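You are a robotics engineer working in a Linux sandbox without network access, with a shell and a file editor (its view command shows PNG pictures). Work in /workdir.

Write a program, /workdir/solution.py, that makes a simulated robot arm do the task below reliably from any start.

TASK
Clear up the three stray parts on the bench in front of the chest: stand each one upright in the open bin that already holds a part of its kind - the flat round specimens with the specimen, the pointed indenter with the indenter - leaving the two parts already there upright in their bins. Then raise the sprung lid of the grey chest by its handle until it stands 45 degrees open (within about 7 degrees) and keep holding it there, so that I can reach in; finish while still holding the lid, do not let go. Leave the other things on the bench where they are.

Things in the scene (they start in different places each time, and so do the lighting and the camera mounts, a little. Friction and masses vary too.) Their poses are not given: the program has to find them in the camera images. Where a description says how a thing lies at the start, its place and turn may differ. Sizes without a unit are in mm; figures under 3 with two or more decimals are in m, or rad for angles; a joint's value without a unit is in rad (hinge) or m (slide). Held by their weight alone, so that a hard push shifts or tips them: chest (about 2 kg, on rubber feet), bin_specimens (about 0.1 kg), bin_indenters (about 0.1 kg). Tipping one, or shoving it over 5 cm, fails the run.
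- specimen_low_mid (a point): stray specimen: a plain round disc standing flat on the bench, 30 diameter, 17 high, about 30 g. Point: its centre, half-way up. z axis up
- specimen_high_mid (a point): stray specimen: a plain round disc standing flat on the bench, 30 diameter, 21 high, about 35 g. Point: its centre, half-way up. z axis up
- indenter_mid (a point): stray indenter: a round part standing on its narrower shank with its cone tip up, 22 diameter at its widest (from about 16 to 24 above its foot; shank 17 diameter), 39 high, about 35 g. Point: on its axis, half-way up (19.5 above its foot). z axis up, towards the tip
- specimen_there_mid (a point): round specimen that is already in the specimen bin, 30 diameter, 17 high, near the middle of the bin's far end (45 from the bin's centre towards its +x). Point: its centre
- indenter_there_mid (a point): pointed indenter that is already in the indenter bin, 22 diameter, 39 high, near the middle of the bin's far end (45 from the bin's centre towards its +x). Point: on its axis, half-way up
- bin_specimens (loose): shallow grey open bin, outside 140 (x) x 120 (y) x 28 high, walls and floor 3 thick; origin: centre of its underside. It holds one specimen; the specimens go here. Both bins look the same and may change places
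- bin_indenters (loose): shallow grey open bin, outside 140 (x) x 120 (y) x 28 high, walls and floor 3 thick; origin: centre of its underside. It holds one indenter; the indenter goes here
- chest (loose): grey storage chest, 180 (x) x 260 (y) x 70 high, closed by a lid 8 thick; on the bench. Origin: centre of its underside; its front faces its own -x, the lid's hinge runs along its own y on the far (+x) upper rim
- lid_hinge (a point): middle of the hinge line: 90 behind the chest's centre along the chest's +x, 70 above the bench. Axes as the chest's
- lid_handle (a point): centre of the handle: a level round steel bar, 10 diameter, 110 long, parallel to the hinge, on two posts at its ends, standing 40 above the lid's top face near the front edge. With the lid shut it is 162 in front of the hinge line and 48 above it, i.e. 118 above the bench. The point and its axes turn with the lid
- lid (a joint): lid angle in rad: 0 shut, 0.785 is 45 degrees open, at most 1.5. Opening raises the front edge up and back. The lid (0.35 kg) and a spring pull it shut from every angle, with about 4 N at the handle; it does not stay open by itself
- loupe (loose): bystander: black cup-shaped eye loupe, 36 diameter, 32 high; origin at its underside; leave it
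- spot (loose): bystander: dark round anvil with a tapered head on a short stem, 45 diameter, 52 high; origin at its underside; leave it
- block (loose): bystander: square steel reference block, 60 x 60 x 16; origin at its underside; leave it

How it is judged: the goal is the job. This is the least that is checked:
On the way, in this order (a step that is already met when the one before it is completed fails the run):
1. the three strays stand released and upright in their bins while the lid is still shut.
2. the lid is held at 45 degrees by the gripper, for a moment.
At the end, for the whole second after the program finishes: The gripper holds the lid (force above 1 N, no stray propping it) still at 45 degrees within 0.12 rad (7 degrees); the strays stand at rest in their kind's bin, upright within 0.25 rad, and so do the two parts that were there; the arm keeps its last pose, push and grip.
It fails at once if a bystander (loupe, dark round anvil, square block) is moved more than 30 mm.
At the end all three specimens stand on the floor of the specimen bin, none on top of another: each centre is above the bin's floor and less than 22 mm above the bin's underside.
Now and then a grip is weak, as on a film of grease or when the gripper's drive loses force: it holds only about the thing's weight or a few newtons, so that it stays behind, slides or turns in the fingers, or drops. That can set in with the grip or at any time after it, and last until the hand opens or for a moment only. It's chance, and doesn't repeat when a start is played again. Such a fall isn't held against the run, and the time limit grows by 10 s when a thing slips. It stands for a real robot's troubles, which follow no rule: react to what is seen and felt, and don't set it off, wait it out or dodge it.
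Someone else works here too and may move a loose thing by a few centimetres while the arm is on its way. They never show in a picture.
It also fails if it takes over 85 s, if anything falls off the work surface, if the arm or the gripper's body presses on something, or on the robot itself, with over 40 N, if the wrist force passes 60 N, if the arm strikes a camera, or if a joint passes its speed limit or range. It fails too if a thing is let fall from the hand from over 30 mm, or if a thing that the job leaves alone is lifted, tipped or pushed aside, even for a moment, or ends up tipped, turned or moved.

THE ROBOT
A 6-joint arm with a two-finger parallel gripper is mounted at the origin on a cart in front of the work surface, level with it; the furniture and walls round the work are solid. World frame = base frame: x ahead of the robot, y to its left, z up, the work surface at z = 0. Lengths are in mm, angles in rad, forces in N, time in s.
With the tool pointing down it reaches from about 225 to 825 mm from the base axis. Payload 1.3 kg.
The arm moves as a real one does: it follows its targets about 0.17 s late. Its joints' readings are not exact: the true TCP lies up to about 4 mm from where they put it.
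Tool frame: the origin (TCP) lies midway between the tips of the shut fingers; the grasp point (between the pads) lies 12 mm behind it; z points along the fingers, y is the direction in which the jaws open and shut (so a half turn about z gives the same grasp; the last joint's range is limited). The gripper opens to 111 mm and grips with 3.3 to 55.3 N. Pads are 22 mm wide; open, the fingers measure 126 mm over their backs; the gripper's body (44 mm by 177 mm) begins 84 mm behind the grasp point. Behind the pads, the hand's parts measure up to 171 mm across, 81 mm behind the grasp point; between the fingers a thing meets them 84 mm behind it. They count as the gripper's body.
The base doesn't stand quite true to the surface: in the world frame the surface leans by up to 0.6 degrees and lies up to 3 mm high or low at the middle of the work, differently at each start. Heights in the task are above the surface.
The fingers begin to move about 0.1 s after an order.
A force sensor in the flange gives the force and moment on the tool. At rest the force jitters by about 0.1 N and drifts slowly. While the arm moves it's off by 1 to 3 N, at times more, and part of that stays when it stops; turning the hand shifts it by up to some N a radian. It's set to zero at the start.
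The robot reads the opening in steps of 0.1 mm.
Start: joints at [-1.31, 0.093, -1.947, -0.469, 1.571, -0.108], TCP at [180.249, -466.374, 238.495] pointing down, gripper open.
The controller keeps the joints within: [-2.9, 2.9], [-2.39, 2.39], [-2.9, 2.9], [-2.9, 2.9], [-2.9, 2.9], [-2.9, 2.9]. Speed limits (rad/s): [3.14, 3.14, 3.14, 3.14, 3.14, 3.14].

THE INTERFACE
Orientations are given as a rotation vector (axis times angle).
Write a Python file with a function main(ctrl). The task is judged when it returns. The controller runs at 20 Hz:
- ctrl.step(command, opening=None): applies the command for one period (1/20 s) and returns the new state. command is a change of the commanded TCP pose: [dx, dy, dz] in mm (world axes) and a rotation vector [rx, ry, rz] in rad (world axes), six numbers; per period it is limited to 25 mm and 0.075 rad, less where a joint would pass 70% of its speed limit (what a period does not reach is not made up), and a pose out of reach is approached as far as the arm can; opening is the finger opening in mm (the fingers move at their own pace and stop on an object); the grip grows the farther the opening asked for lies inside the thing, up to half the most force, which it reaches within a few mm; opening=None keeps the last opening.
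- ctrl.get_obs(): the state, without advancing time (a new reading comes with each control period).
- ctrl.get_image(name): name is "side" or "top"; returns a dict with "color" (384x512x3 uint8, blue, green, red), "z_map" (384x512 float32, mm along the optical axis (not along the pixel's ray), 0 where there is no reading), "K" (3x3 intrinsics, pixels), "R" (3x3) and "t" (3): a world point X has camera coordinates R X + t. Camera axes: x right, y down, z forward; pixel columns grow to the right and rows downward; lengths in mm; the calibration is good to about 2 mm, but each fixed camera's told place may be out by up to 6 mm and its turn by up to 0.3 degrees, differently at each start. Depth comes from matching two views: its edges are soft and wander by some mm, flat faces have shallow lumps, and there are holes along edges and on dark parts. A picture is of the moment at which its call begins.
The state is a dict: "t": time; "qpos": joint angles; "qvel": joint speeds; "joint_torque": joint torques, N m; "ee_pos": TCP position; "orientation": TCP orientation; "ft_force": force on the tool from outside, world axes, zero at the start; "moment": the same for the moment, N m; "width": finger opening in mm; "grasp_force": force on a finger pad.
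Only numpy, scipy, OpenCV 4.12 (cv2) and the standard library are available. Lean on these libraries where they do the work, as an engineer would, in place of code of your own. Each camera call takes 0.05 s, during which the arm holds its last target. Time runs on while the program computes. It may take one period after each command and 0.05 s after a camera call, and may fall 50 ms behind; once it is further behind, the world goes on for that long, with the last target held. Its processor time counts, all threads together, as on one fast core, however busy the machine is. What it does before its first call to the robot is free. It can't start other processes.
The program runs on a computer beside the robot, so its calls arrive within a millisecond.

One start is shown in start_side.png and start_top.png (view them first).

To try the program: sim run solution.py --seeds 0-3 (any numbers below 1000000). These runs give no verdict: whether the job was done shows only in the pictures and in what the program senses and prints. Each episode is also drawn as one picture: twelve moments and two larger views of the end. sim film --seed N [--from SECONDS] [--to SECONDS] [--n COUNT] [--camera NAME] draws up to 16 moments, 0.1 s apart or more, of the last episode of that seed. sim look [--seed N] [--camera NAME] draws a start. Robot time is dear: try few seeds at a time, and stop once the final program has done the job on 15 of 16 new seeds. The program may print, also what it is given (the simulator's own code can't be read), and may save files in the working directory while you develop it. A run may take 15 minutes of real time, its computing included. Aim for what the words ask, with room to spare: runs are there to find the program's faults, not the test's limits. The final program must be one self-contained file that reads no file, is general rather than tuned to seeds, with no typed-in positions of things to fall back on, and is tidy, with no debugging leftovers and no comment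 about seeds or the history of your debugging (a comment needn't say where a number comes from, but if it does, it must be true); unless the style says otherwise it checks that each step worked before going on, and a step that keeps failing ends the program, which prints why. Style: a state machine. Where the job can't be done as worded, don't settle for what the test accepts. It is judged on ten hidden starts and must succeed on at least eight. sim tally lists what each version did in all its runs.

View /workdir/start_side.png

View /workdir/start_top.png

```bash
cd /workdir; ls -la; sim --help; sim run --help; sim look --help; sim film --help; python3 -c "import sys,cv2,scipy,numpy;print(sys.version,cv2.__version__,scipy.__version__,numpy.__version__)"; nproc; pip list 2>/dev/null
```

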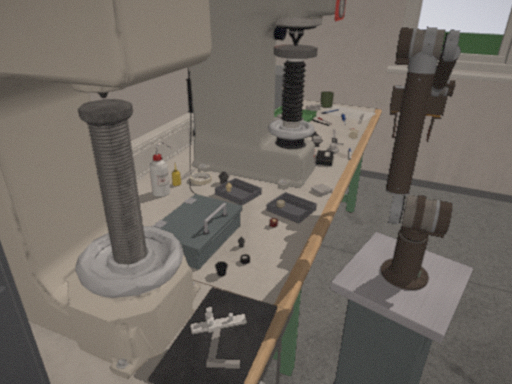

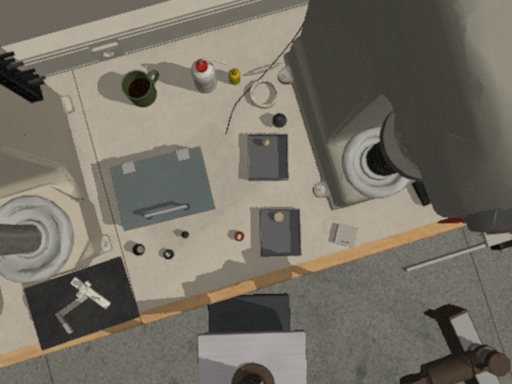

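```text
total 636
drwxr-xr-x  3 agent agent   4096 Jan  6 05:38 .
drwxr-xr-x 23 root  root    4096 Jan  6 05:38 ..
drwxr-xr-x  2 agent agent   4096 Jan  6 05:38 pics
-rw-r--r--  1 agent agent 321405 Jan  1  1970 start_side.png
-rw-r--r--  1 agent agent 314329 Jan  1  1970 start_top.png
usage: sim [-h] {run,look,film,tally} ...

positional arguments:
  {run,look,film,tally}

options:
  -h, --help            show this help message and exit
usage: sim run [-h] [--seeds SEEDS] [--film] program

positional arguments:
  program

options:
  -h, --help     show this help message and exit
  --seeds SEEDS
  --film
usage: sim look [-h] [--seed SEED] [--camera CAMERA]

options:
  -h, --help       show this help message and exit
  --seed SEED
  --camera CAMERA
usage: sim film [-h] [--seed SEED] [--from START] [--to STOP] [--n N]
                [--camera CAMERA]

options:
  -h, --help       show this help message and exit
  --seed SEED
  --from START
  --to STOP
  --n N
  --camera CAMERA
3.13.15 (main, Aug  5 2026, 12:25:43) [GCC 15.3.0] 4.12.0 1.16.1 2.3.5
4
```

```bash
cd /workdir; mkdir -p d; cat > grab.py <<'E'
import numpy as np, time, pickle, os
def main(ctrl):
    o=ctrl.get_obs(); print(o)
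    D={'obs':o}
    for n in ('top','side'):
        D[n]=[ctrl.get_image(n) for _ in range(4)]
        print(n,D[n][0]['K'],D[n][0]['R'],D[n][0]['t'], -D[n][0]['R'].T@D[n][0]['t'])
    k=len(os.listdir('d'))
    pickle.dump(D,open('d/g%d_%d.pkl'%(k,int(time.time()*1000)%1000000),'wb'))
    print('saved',k)
E
time sim run grab.py --seeds 0-3; ls d pics; sim tally
```

```text
seed 0: ran (1.7 s)
  peaks (forces smoothed over 0.04 s; joint_speed as a share of its limit): {'wrist_N': 0.05, 'joint_speed': 0.0}
  printed:
    {'t': 0.0, 'qpos': array([-1.30897368,  0.092813  , -1.94763214, -0.45939332,  1.5703566 ,
           -0.10760978]), 'qvel': array([ 0.00046056, -0.00134571, -0.0008654 , -0.00102524, -0.00526577,
           -0.00027954]), 'joint_torque': array([-1.22564831e-02, -1.63753335e+01,  1.20441245e+01, -1.64261471e+00,
           -1.74793302e-03,  5.36730001e-03]), 'ee_pos': array([ 179.83325686, -464.00183649,  236.75033362]), 'orientation': array([-2.5864107 ,  1.77204504,  0.01265835]), 'ft_force': array([0., 0., 0.]), 'moment': array([-6.12561329e-05, -8.61893360e-04,  5.21368257e-04]), 'grasp_force': 0.0, 'width': 111.10000000000001}
    top [[463.77643652   0.         251.97062501]
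     [  0.         463.77643652 191.06174339]
     [  0.           0.           1.        ]] [[ 0.00268471 -0.99998842 -0.00399487]
     [-0.99784125 -0.00241677 -0.06562769]
     [ 0.06561728  0.00416244 -0.99783618]] [  15.91190564  561.15112787 1376.56817886] [ 469.57037159   11.53800999 1410.48015532]
    side [[388.95534049   0.         254.09646287]
     [  0.         388.95534049 185.76767085]
     [  0.           0.           1.        ]] [[-0.79137823 -0.6110724  -0.01763581]
     [-0.26337032  0.36683165 -0.8922279 ]
     [ 0.55168522 -0.70144498 -0.45124091]] [ 418.53766003  230.84724659 1115.31144957] [-223.28093469  953.40435534  716.62375978]
    saved 3
seed 1: ran (1.7 s)
  peaks (forces smoothed over 0.04 s; joint_speed as a share of its limit): {'wrist_N': 0.03, 'joint_speed': 0.0}
  printed:
    {'t': 0.0, 'qpos': array([-1.31387145,  0.09283116, -1.95407012, -0.45953315,  1.56563138,
           -0.10759856]), 'qvel': array([-1.01016981e-03, -2.31082434e-05, -2.49222244e-03, -3.53510216e-04,
            2.09104210e-03,  2.63907345e-03]), 'joint_torque': array([ 9.81728029e-02, -1.64367419e+01,  7.97004701e+00, -1.58770367e+00,
            1.64999010e-02,  1.24391896e-02]), 'ee_pos': array([ 175.92271643, -462.81341184,  233.83369242]), 'orientation': array([-2.58156807,  1.77797657,  0.02496603]), 'ft_force': array([0., 0., 0.]), 'moment': array([0.00998983, 0.00665951, 0.00376428]), 'grasp_force': 0.0, 'width': 111.10000000000001}
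    top [[463.77643652   0.         251.97062501]
     [  0.         463.77643652 191.06174339]
     [  0.           0.           1.        ]] [[-0.01925354 -0.99979365  0.00647764]
     [-0.99927177  0.01902921 -0.03307302]
     [ 0.03294293 -0.00710969 -0.99943195]] [   9.62764676  526.61685063 1387.11362738] [ 480.72313408    9.4665102  1403.6801159 ]
    side [[388.95534049   0.         254.09646287]
     [  0.         388.95534049 185.76767085]
     [  0.           0.           1.        ]] [[-8.01408821e-01 -5.98116891e-01  2.92393904e-04]
     [-2.81291898e-01  3.76467740e-01 -8.82692987e-01]
     [ 5.27843509e-01 -7.07480194e-01 -4.69950003e-01]] [ 415.56414568  232.12339929 1133.0397286 ] [-199.73646197  962.77213087  737.24421194]
    saved 0
seed 2: ran (1.7 s)
  peaks (forces smoothed over 0.04 s; joint_speed as a share of its limit): {'wrist_N': 0.05, 'joint_speed': 0.0}
  printed:
    {'t': 0.0, 'qpos': array([-1.30742108,  0.09282913, -1.95408558, -0.45965852,  1.57272992,
           -0.10759674]), 'qvel': array([-0.00059166, -0.0021437 ,  0.0020863 ,  0.00167633,  0.00193092,
           -0.00262537]), 'joint_torque': array([-3.75267354e-02, -1.63742314e+01,  7.98250258e+00, -1.59492695e+00,
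           -4.35153178e-04, -9.58221230e-03]), 'ee_pos': array([ 180.44439448, -461.27696918,  233.84446907]), 'orientation': array([-2.58292638,  1.76677218,  0.01760708]), 'ft_force': array([0., 0., 0.]), 'moment': array([-0.00015336,  0.0014513 ,  0.00109442]), 'grasp_force': 0.0, 'width': 111.10000000000001}
    top [[463.77643652   0.         251.97062501]
     [  0.         463.77643652 191.06174339]
     [  0.           0.           1.        ]] [[-0.02939959 -0.99949908 -0.01171523]
     [-0.99744995  0.03009782 -0.06471261]
     [ 0.0650328   0.00978284 -0.99783517]] [  21.32598585  544.58758262 1398.84365501] [ 452.85511545   -8.76025064 1431.3069225 ]
    side [[388.95534049   0.         254.09646287]
     [  0.         388.95534049 185.76767085]
     [  0.           0.           1.        ]] [[-0.78501549 -0.61877557 -0.02945292]
     [-0.26461163  0.37793227 -0.88721355]
     [ 0.56011728 -0.6886828  -0.4604179 ]] [ 452.1865856   235.6423385  1105.75426463] [-202.02489577  952.25910674  731.4923436 ]
    saved 2
seed 3: ran (1.7 s)
  peaks (forces smoothed over 0.04 s; joint_speed as a share of its limit): {'wrist_N': 0.02, 'joint_speed': 0.0}
  printed:
    {'t': 0.0, 'qpos': array([-1.30531775,  0.09282977, -1.95408293, -0.45952148,  1.57502868,
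           -0.10760048]), 'qvel': array([-0.00252079,  0.00121581,  0.00090954,  0.00232805, -0.00202099,
           -0.00141284]), 'joint_torque': array([-1.07192860e-01, -1.64883613e+01,  7.96068890e+00, -1.57711355e+00,
            2.48911593e-03, -1.89846120e-03]), 'ee_pos': array([ 181.9028959 , -460.732481  ,  233.82577754]), 'orientation': array([-2.58327192,  1.7630528 ,  0.01544395]), 'ft_force': array([0., 0., 0.]), 'moment': array([-0.00786444,  0.00123179,  0.00599526]), 'grasp_force': 0.0, 'width': 111.10000000000001}
    top [[463.77643652   0.         251.97062501]
     [  0.         463.77643652 191.06174339]
     [  0.           0.           1.        ]] [[-0.0124695  -0.99990355 -0.00611502]
     [-0.99818175  0.01280823 -0.05889937]
     [ 0.05897201  0.00536946 -0.9982452 ]] [  11.04239784  539.54990302 1394.43480092] [ 456.47393504   -3.356705   1423.83451481]
    side [[388.95534049   0.         254.09646287]
     [  0.         388.95534049 185.76767085]
     [  0.           0.           1.        ]] [[-0.76507434 -0.64369806  0.01772156]
     [-0.30619269  0.33944284 -0.88939564]
     [ 0.56648679 -0.68587999 -0.45679465]] [ 423.93719574  242.85557892 1111.4730776 ] [-230.93074133  952.78911131  716.19681824]
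    saved 1
4 run
d:
g0_911493.pkl
g1_911527.pkl
g2_911611.pkl
g3_911770.pkl

pics:
version 1, grab.py: 4 runs, on seeds 0-3; peak wrist force 0 N, highest fall 0 mm, largest shift of a thing to be left alone 0 mm
The program as it stands hasn't run.

real	0m8.259s
user	0m0.021s
sys	0m0.003s
```

```bash
cd /workdir; cat > v.py <<'E'
import numpy as np, cv2, pickle, glob
def cloud(im,z=None):
    z=im['z_map'] if z is None else z
    v,u=np.mgrid[:z.shape[0],:z.shape[1]]
    K=im['K']
    P=np.stack([(u-K[0,2])/K[0,0]*z,(v-K[1,2])/K[1,1]*z,z],-1)
    return (P-im['t'])@im['R']
if __name__=='__main__':
  for i,f in enumerate(sorted(glob.glob('d/g*'))):
    D=pickle.load(open(f,'rb'))
    out=[]
    for n,(x0,x1,y0,y1) in (('top',(90,380,90,290)),('side',(110,400,130,330))):
        im=D[n][0]; P=cloud(im)
        c=np.mean([m['color'] for m in D[n]],0).astype(np.uint8)
        h=cv2.applyColorMap(np.clip((P[...,2]+10)*3,0,255).astype(np.uint8),cv2.COLORMAP_TURBO); h[im['z_map']==0]=0
        out.append(np.hstack([cv2.resize(a[y0:y1,x0:x1],None,fx=3.4,fy=3.4,interpolation=cv2.INTER_NEAREST) for a in (c,h)]))
        zs=np.array([m['z_map'] for m in D[n]]); ok=(zs>0).all(0)
        print(n,np.median(zs.std(0)[ok]), np.array([m['color'] for m in D[n]]).std(0).mean())
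    cv2.imwrite('pics/v%d.png'%i,np.vstack(out))
E
python3 v.py
```

View /workdir/pics/v0.png

View /workdir/pics/v1.png

View /workdir/pics/v2.png

View /workdir/pics/v3.png

```text
top 2.9273372 1.5863122959732088
side 2.5843344 1.9269702064412242
top 2.9707527 1.5873213430304756
side 2.5240343 2.0326169038744886
top 2.9549153 1.5697798339560345
side 2.4336133 1.9083318237766365
top 2.9651928 1.5618706920098917
side 2.5980432 1.9552980414302366
```

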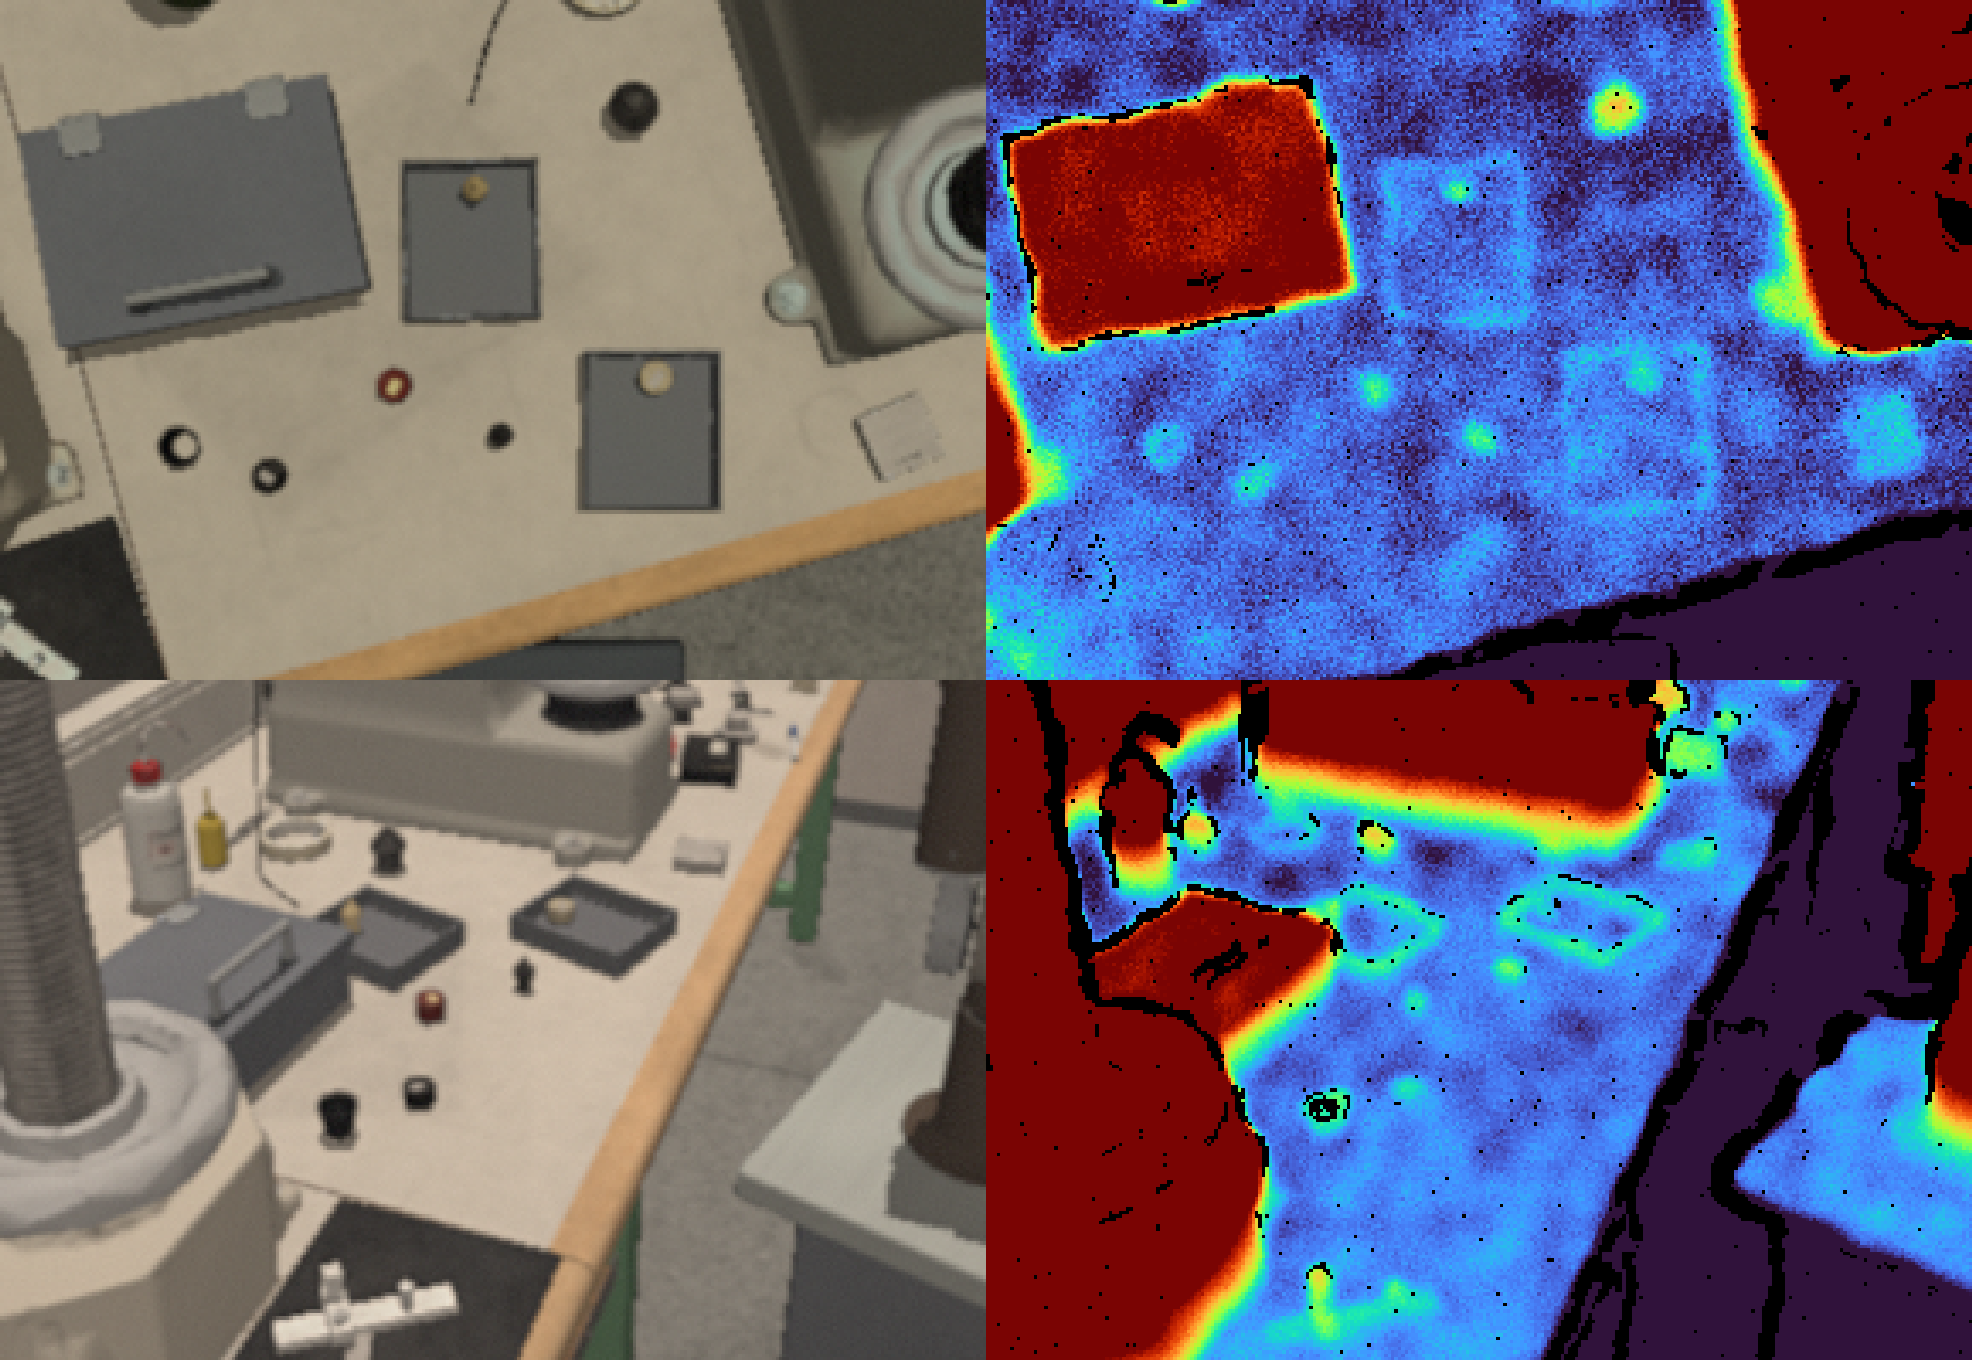

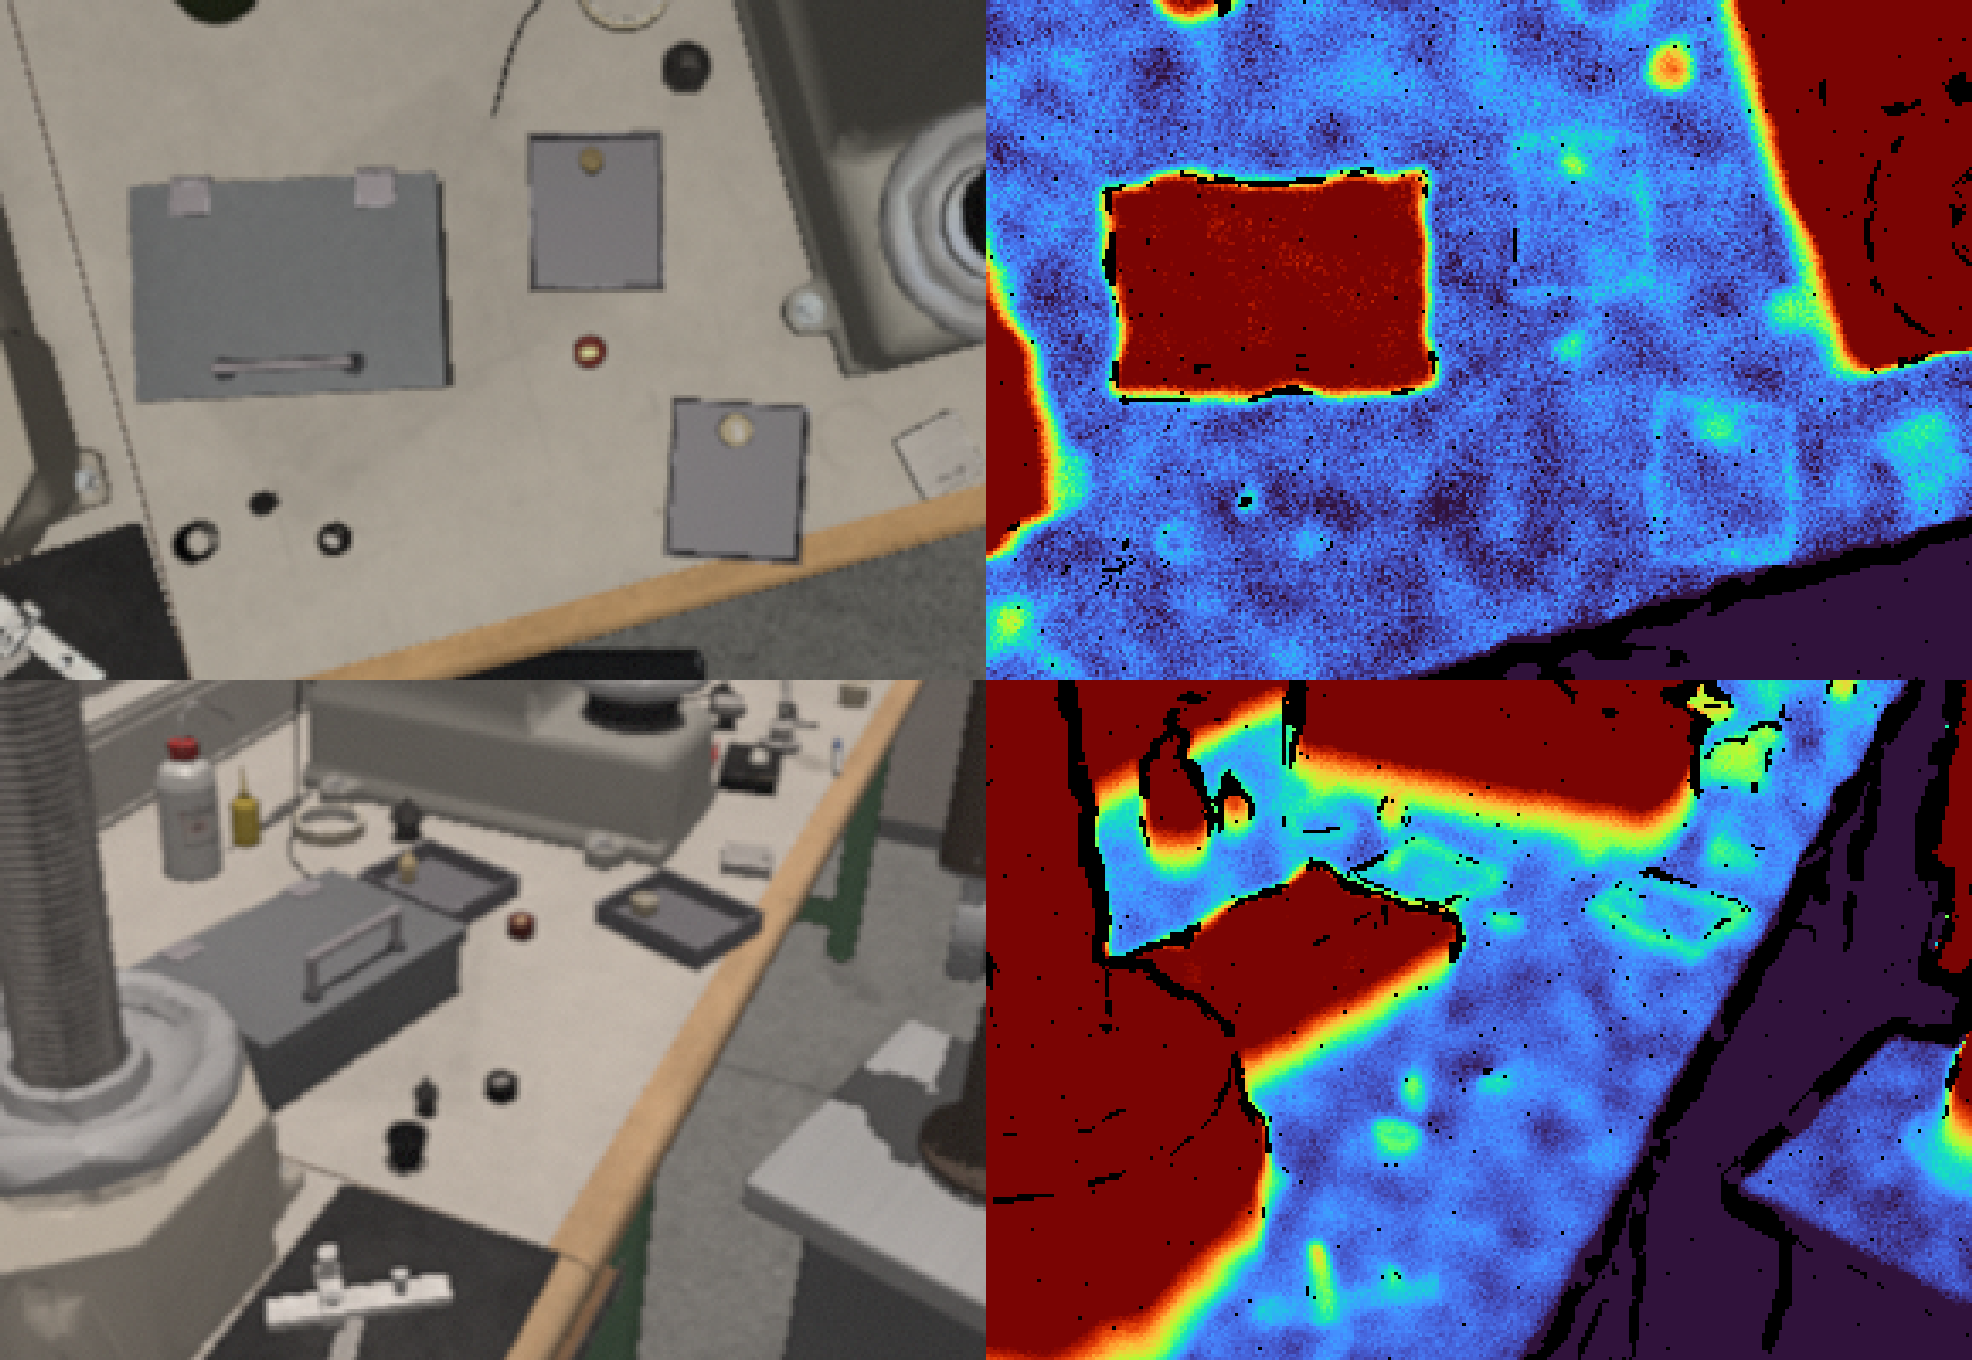

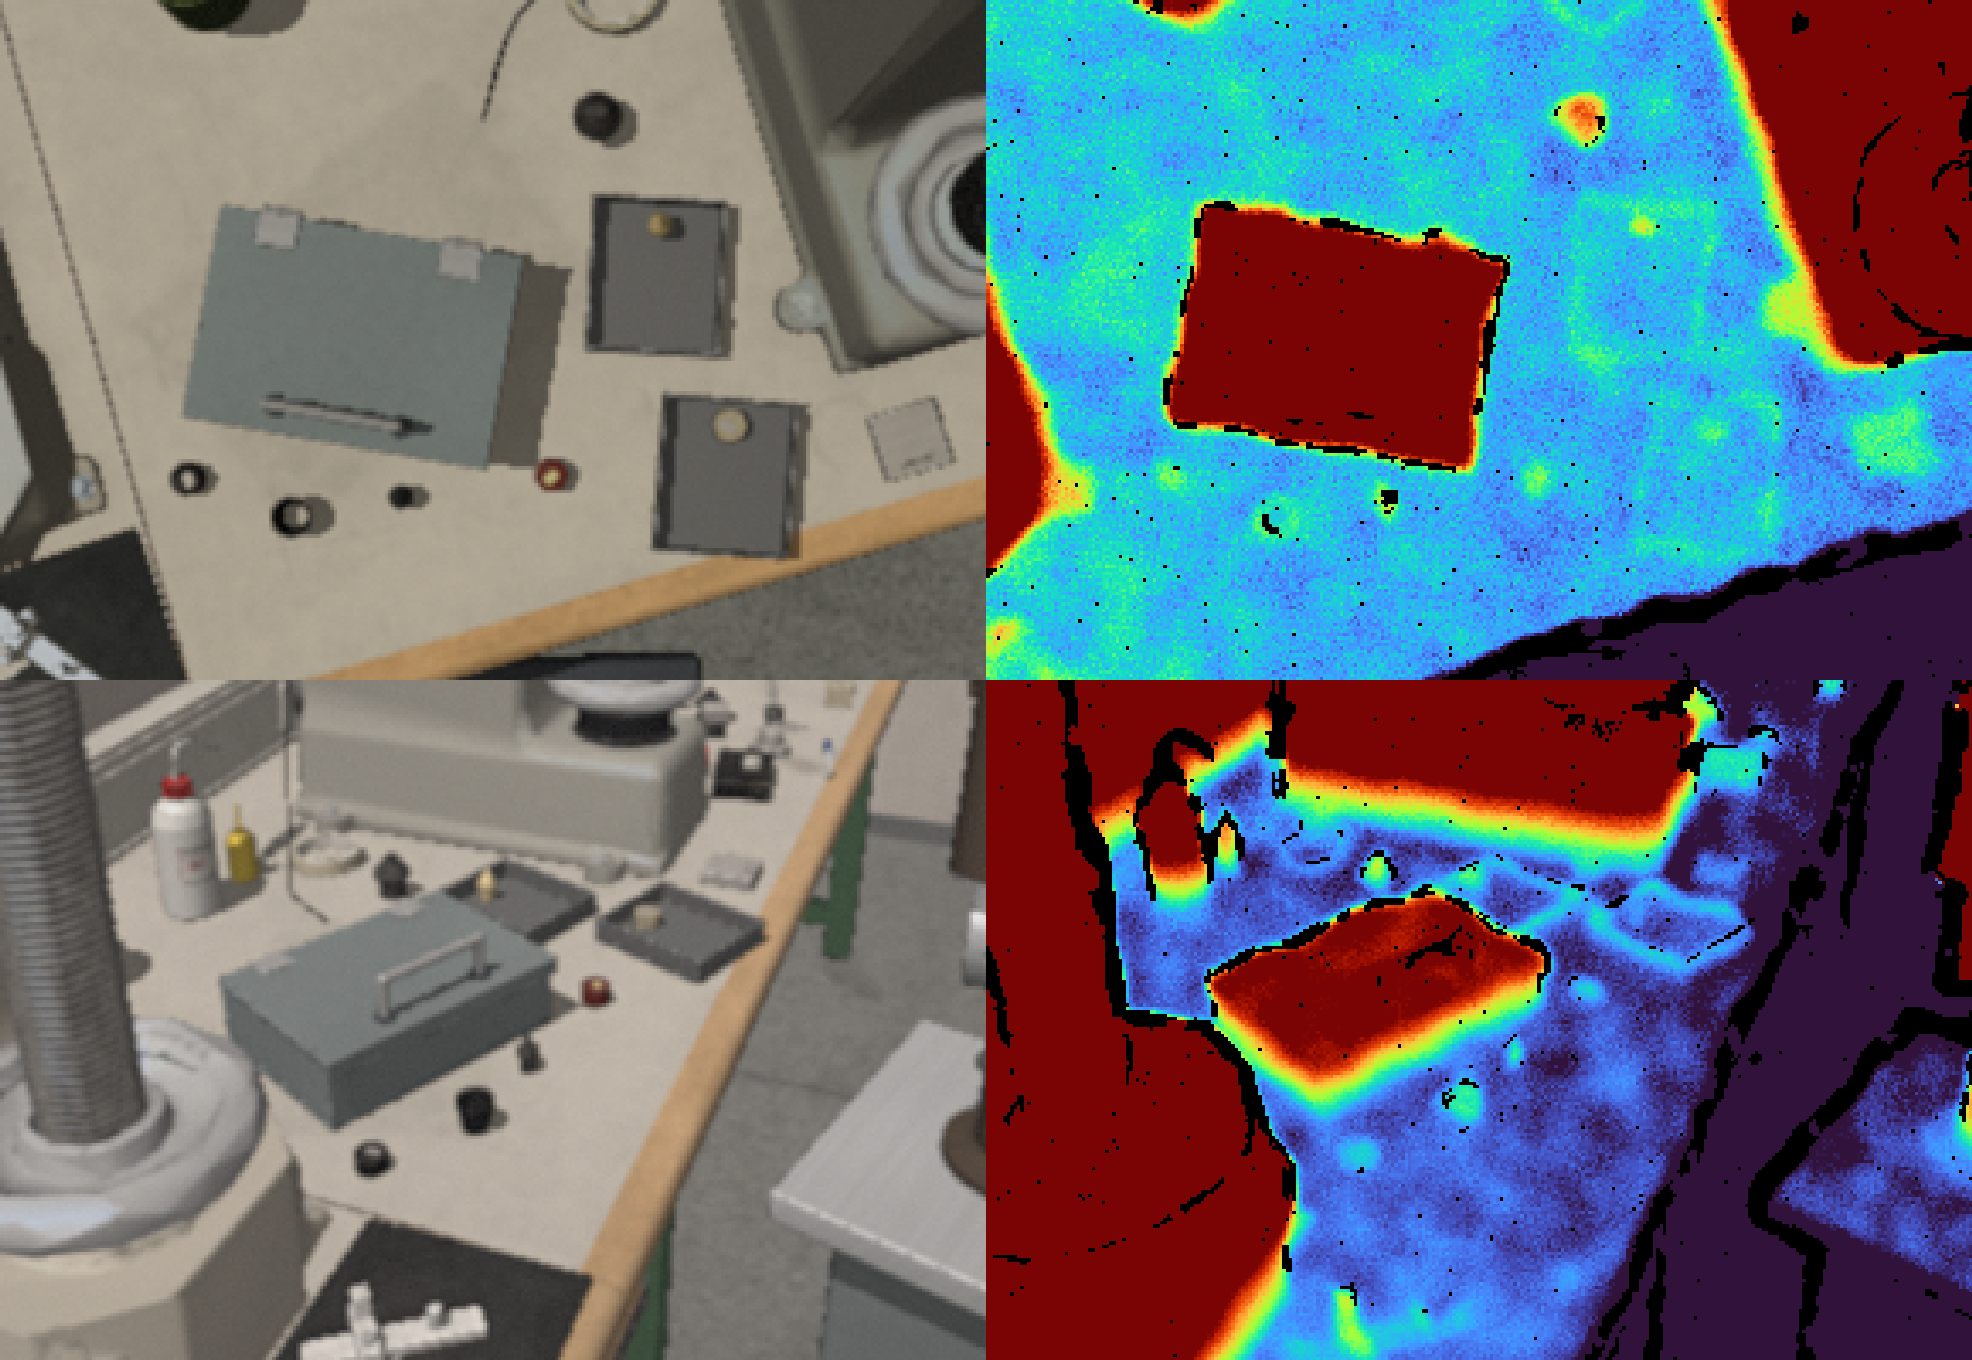

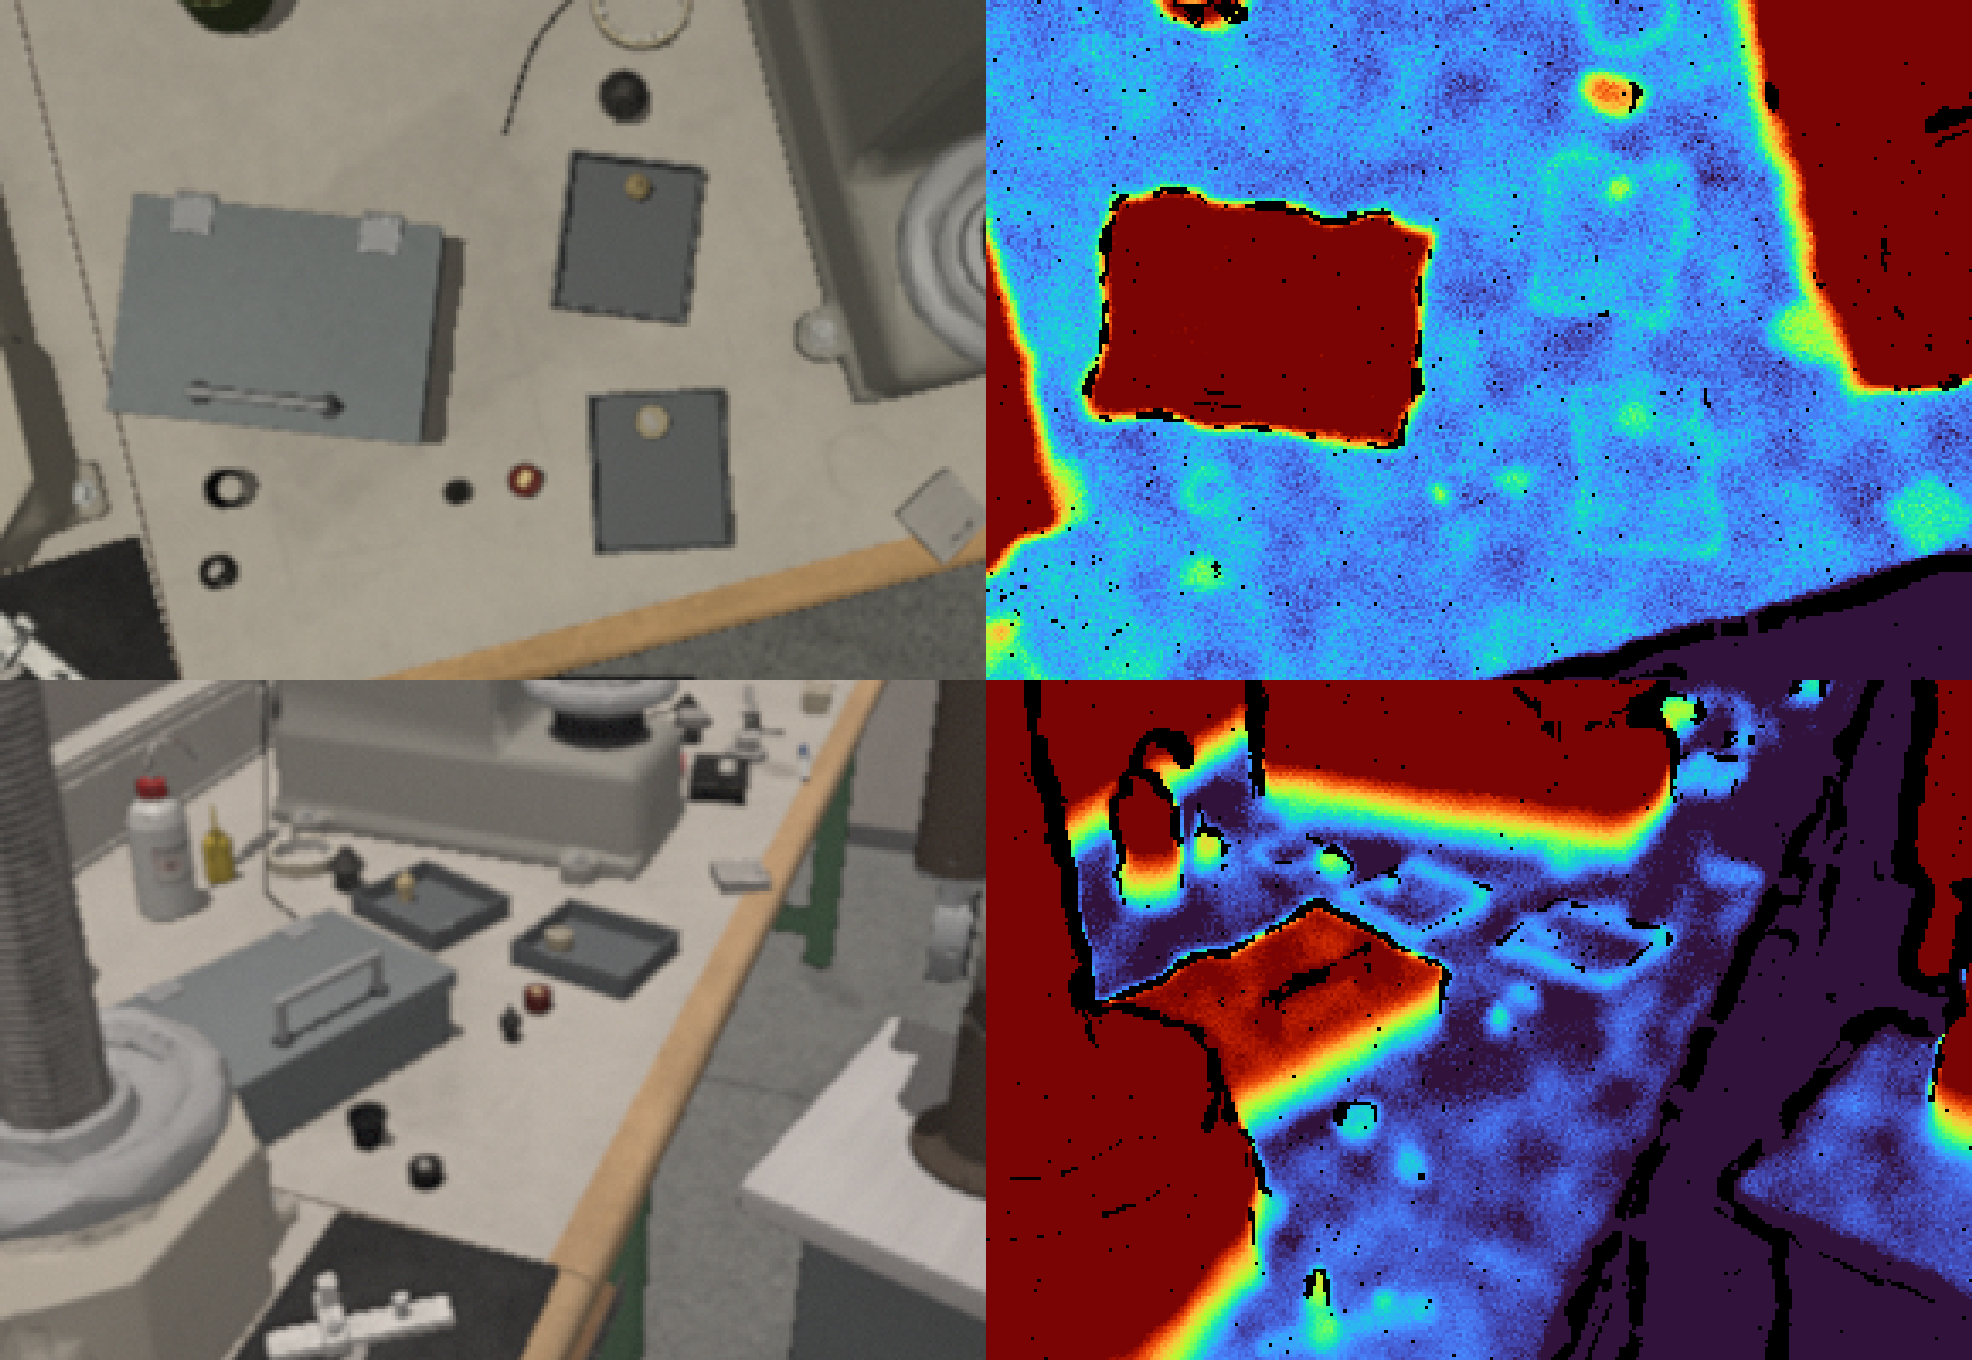

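```bash
cd /workdir; for s in 4 5 6 7 8 9 10 11 12 13 14 15; do sim look --seed $s --camera top; done; ls pics; sim look --seed 4 --camera foo; sim tally
```

```text
picture: /workdir/pics/look_1.png
picture: /workdir/pics/look_2.png
picture: /workdir/pics/look_3.png
picture: /workdir/pics/look_4.png
picture: /workdir/pics/look_5.png
picture: /workdir/pics/look_6.png
picture: /workdir/pics/look_7.png
picture: /workdir/pics/look_8.png
picture: /workdir/pics/look_9.png
picture: /workdir/pics/look_10.png
picture: /workdir/pics/look_11.png
picture: /workdir/pics/look_12.png
look_1.png
look_10.png
look_11.png
look_12.png
look_2.png
look_3.png
look_4.png
look_5.png
look_6.png
look_7.png
look_8.png
look_9.png
v0.png
v1.png
v2.png
v3.png
version 1, grab.py: 4 runs, on seeds 0-3; peak wrist force 0 N, highest fall 0 mm, largest shift of a thing to be left alone 0 mm
The program as it stands hasn't run.
refused: cameras: side, top
```

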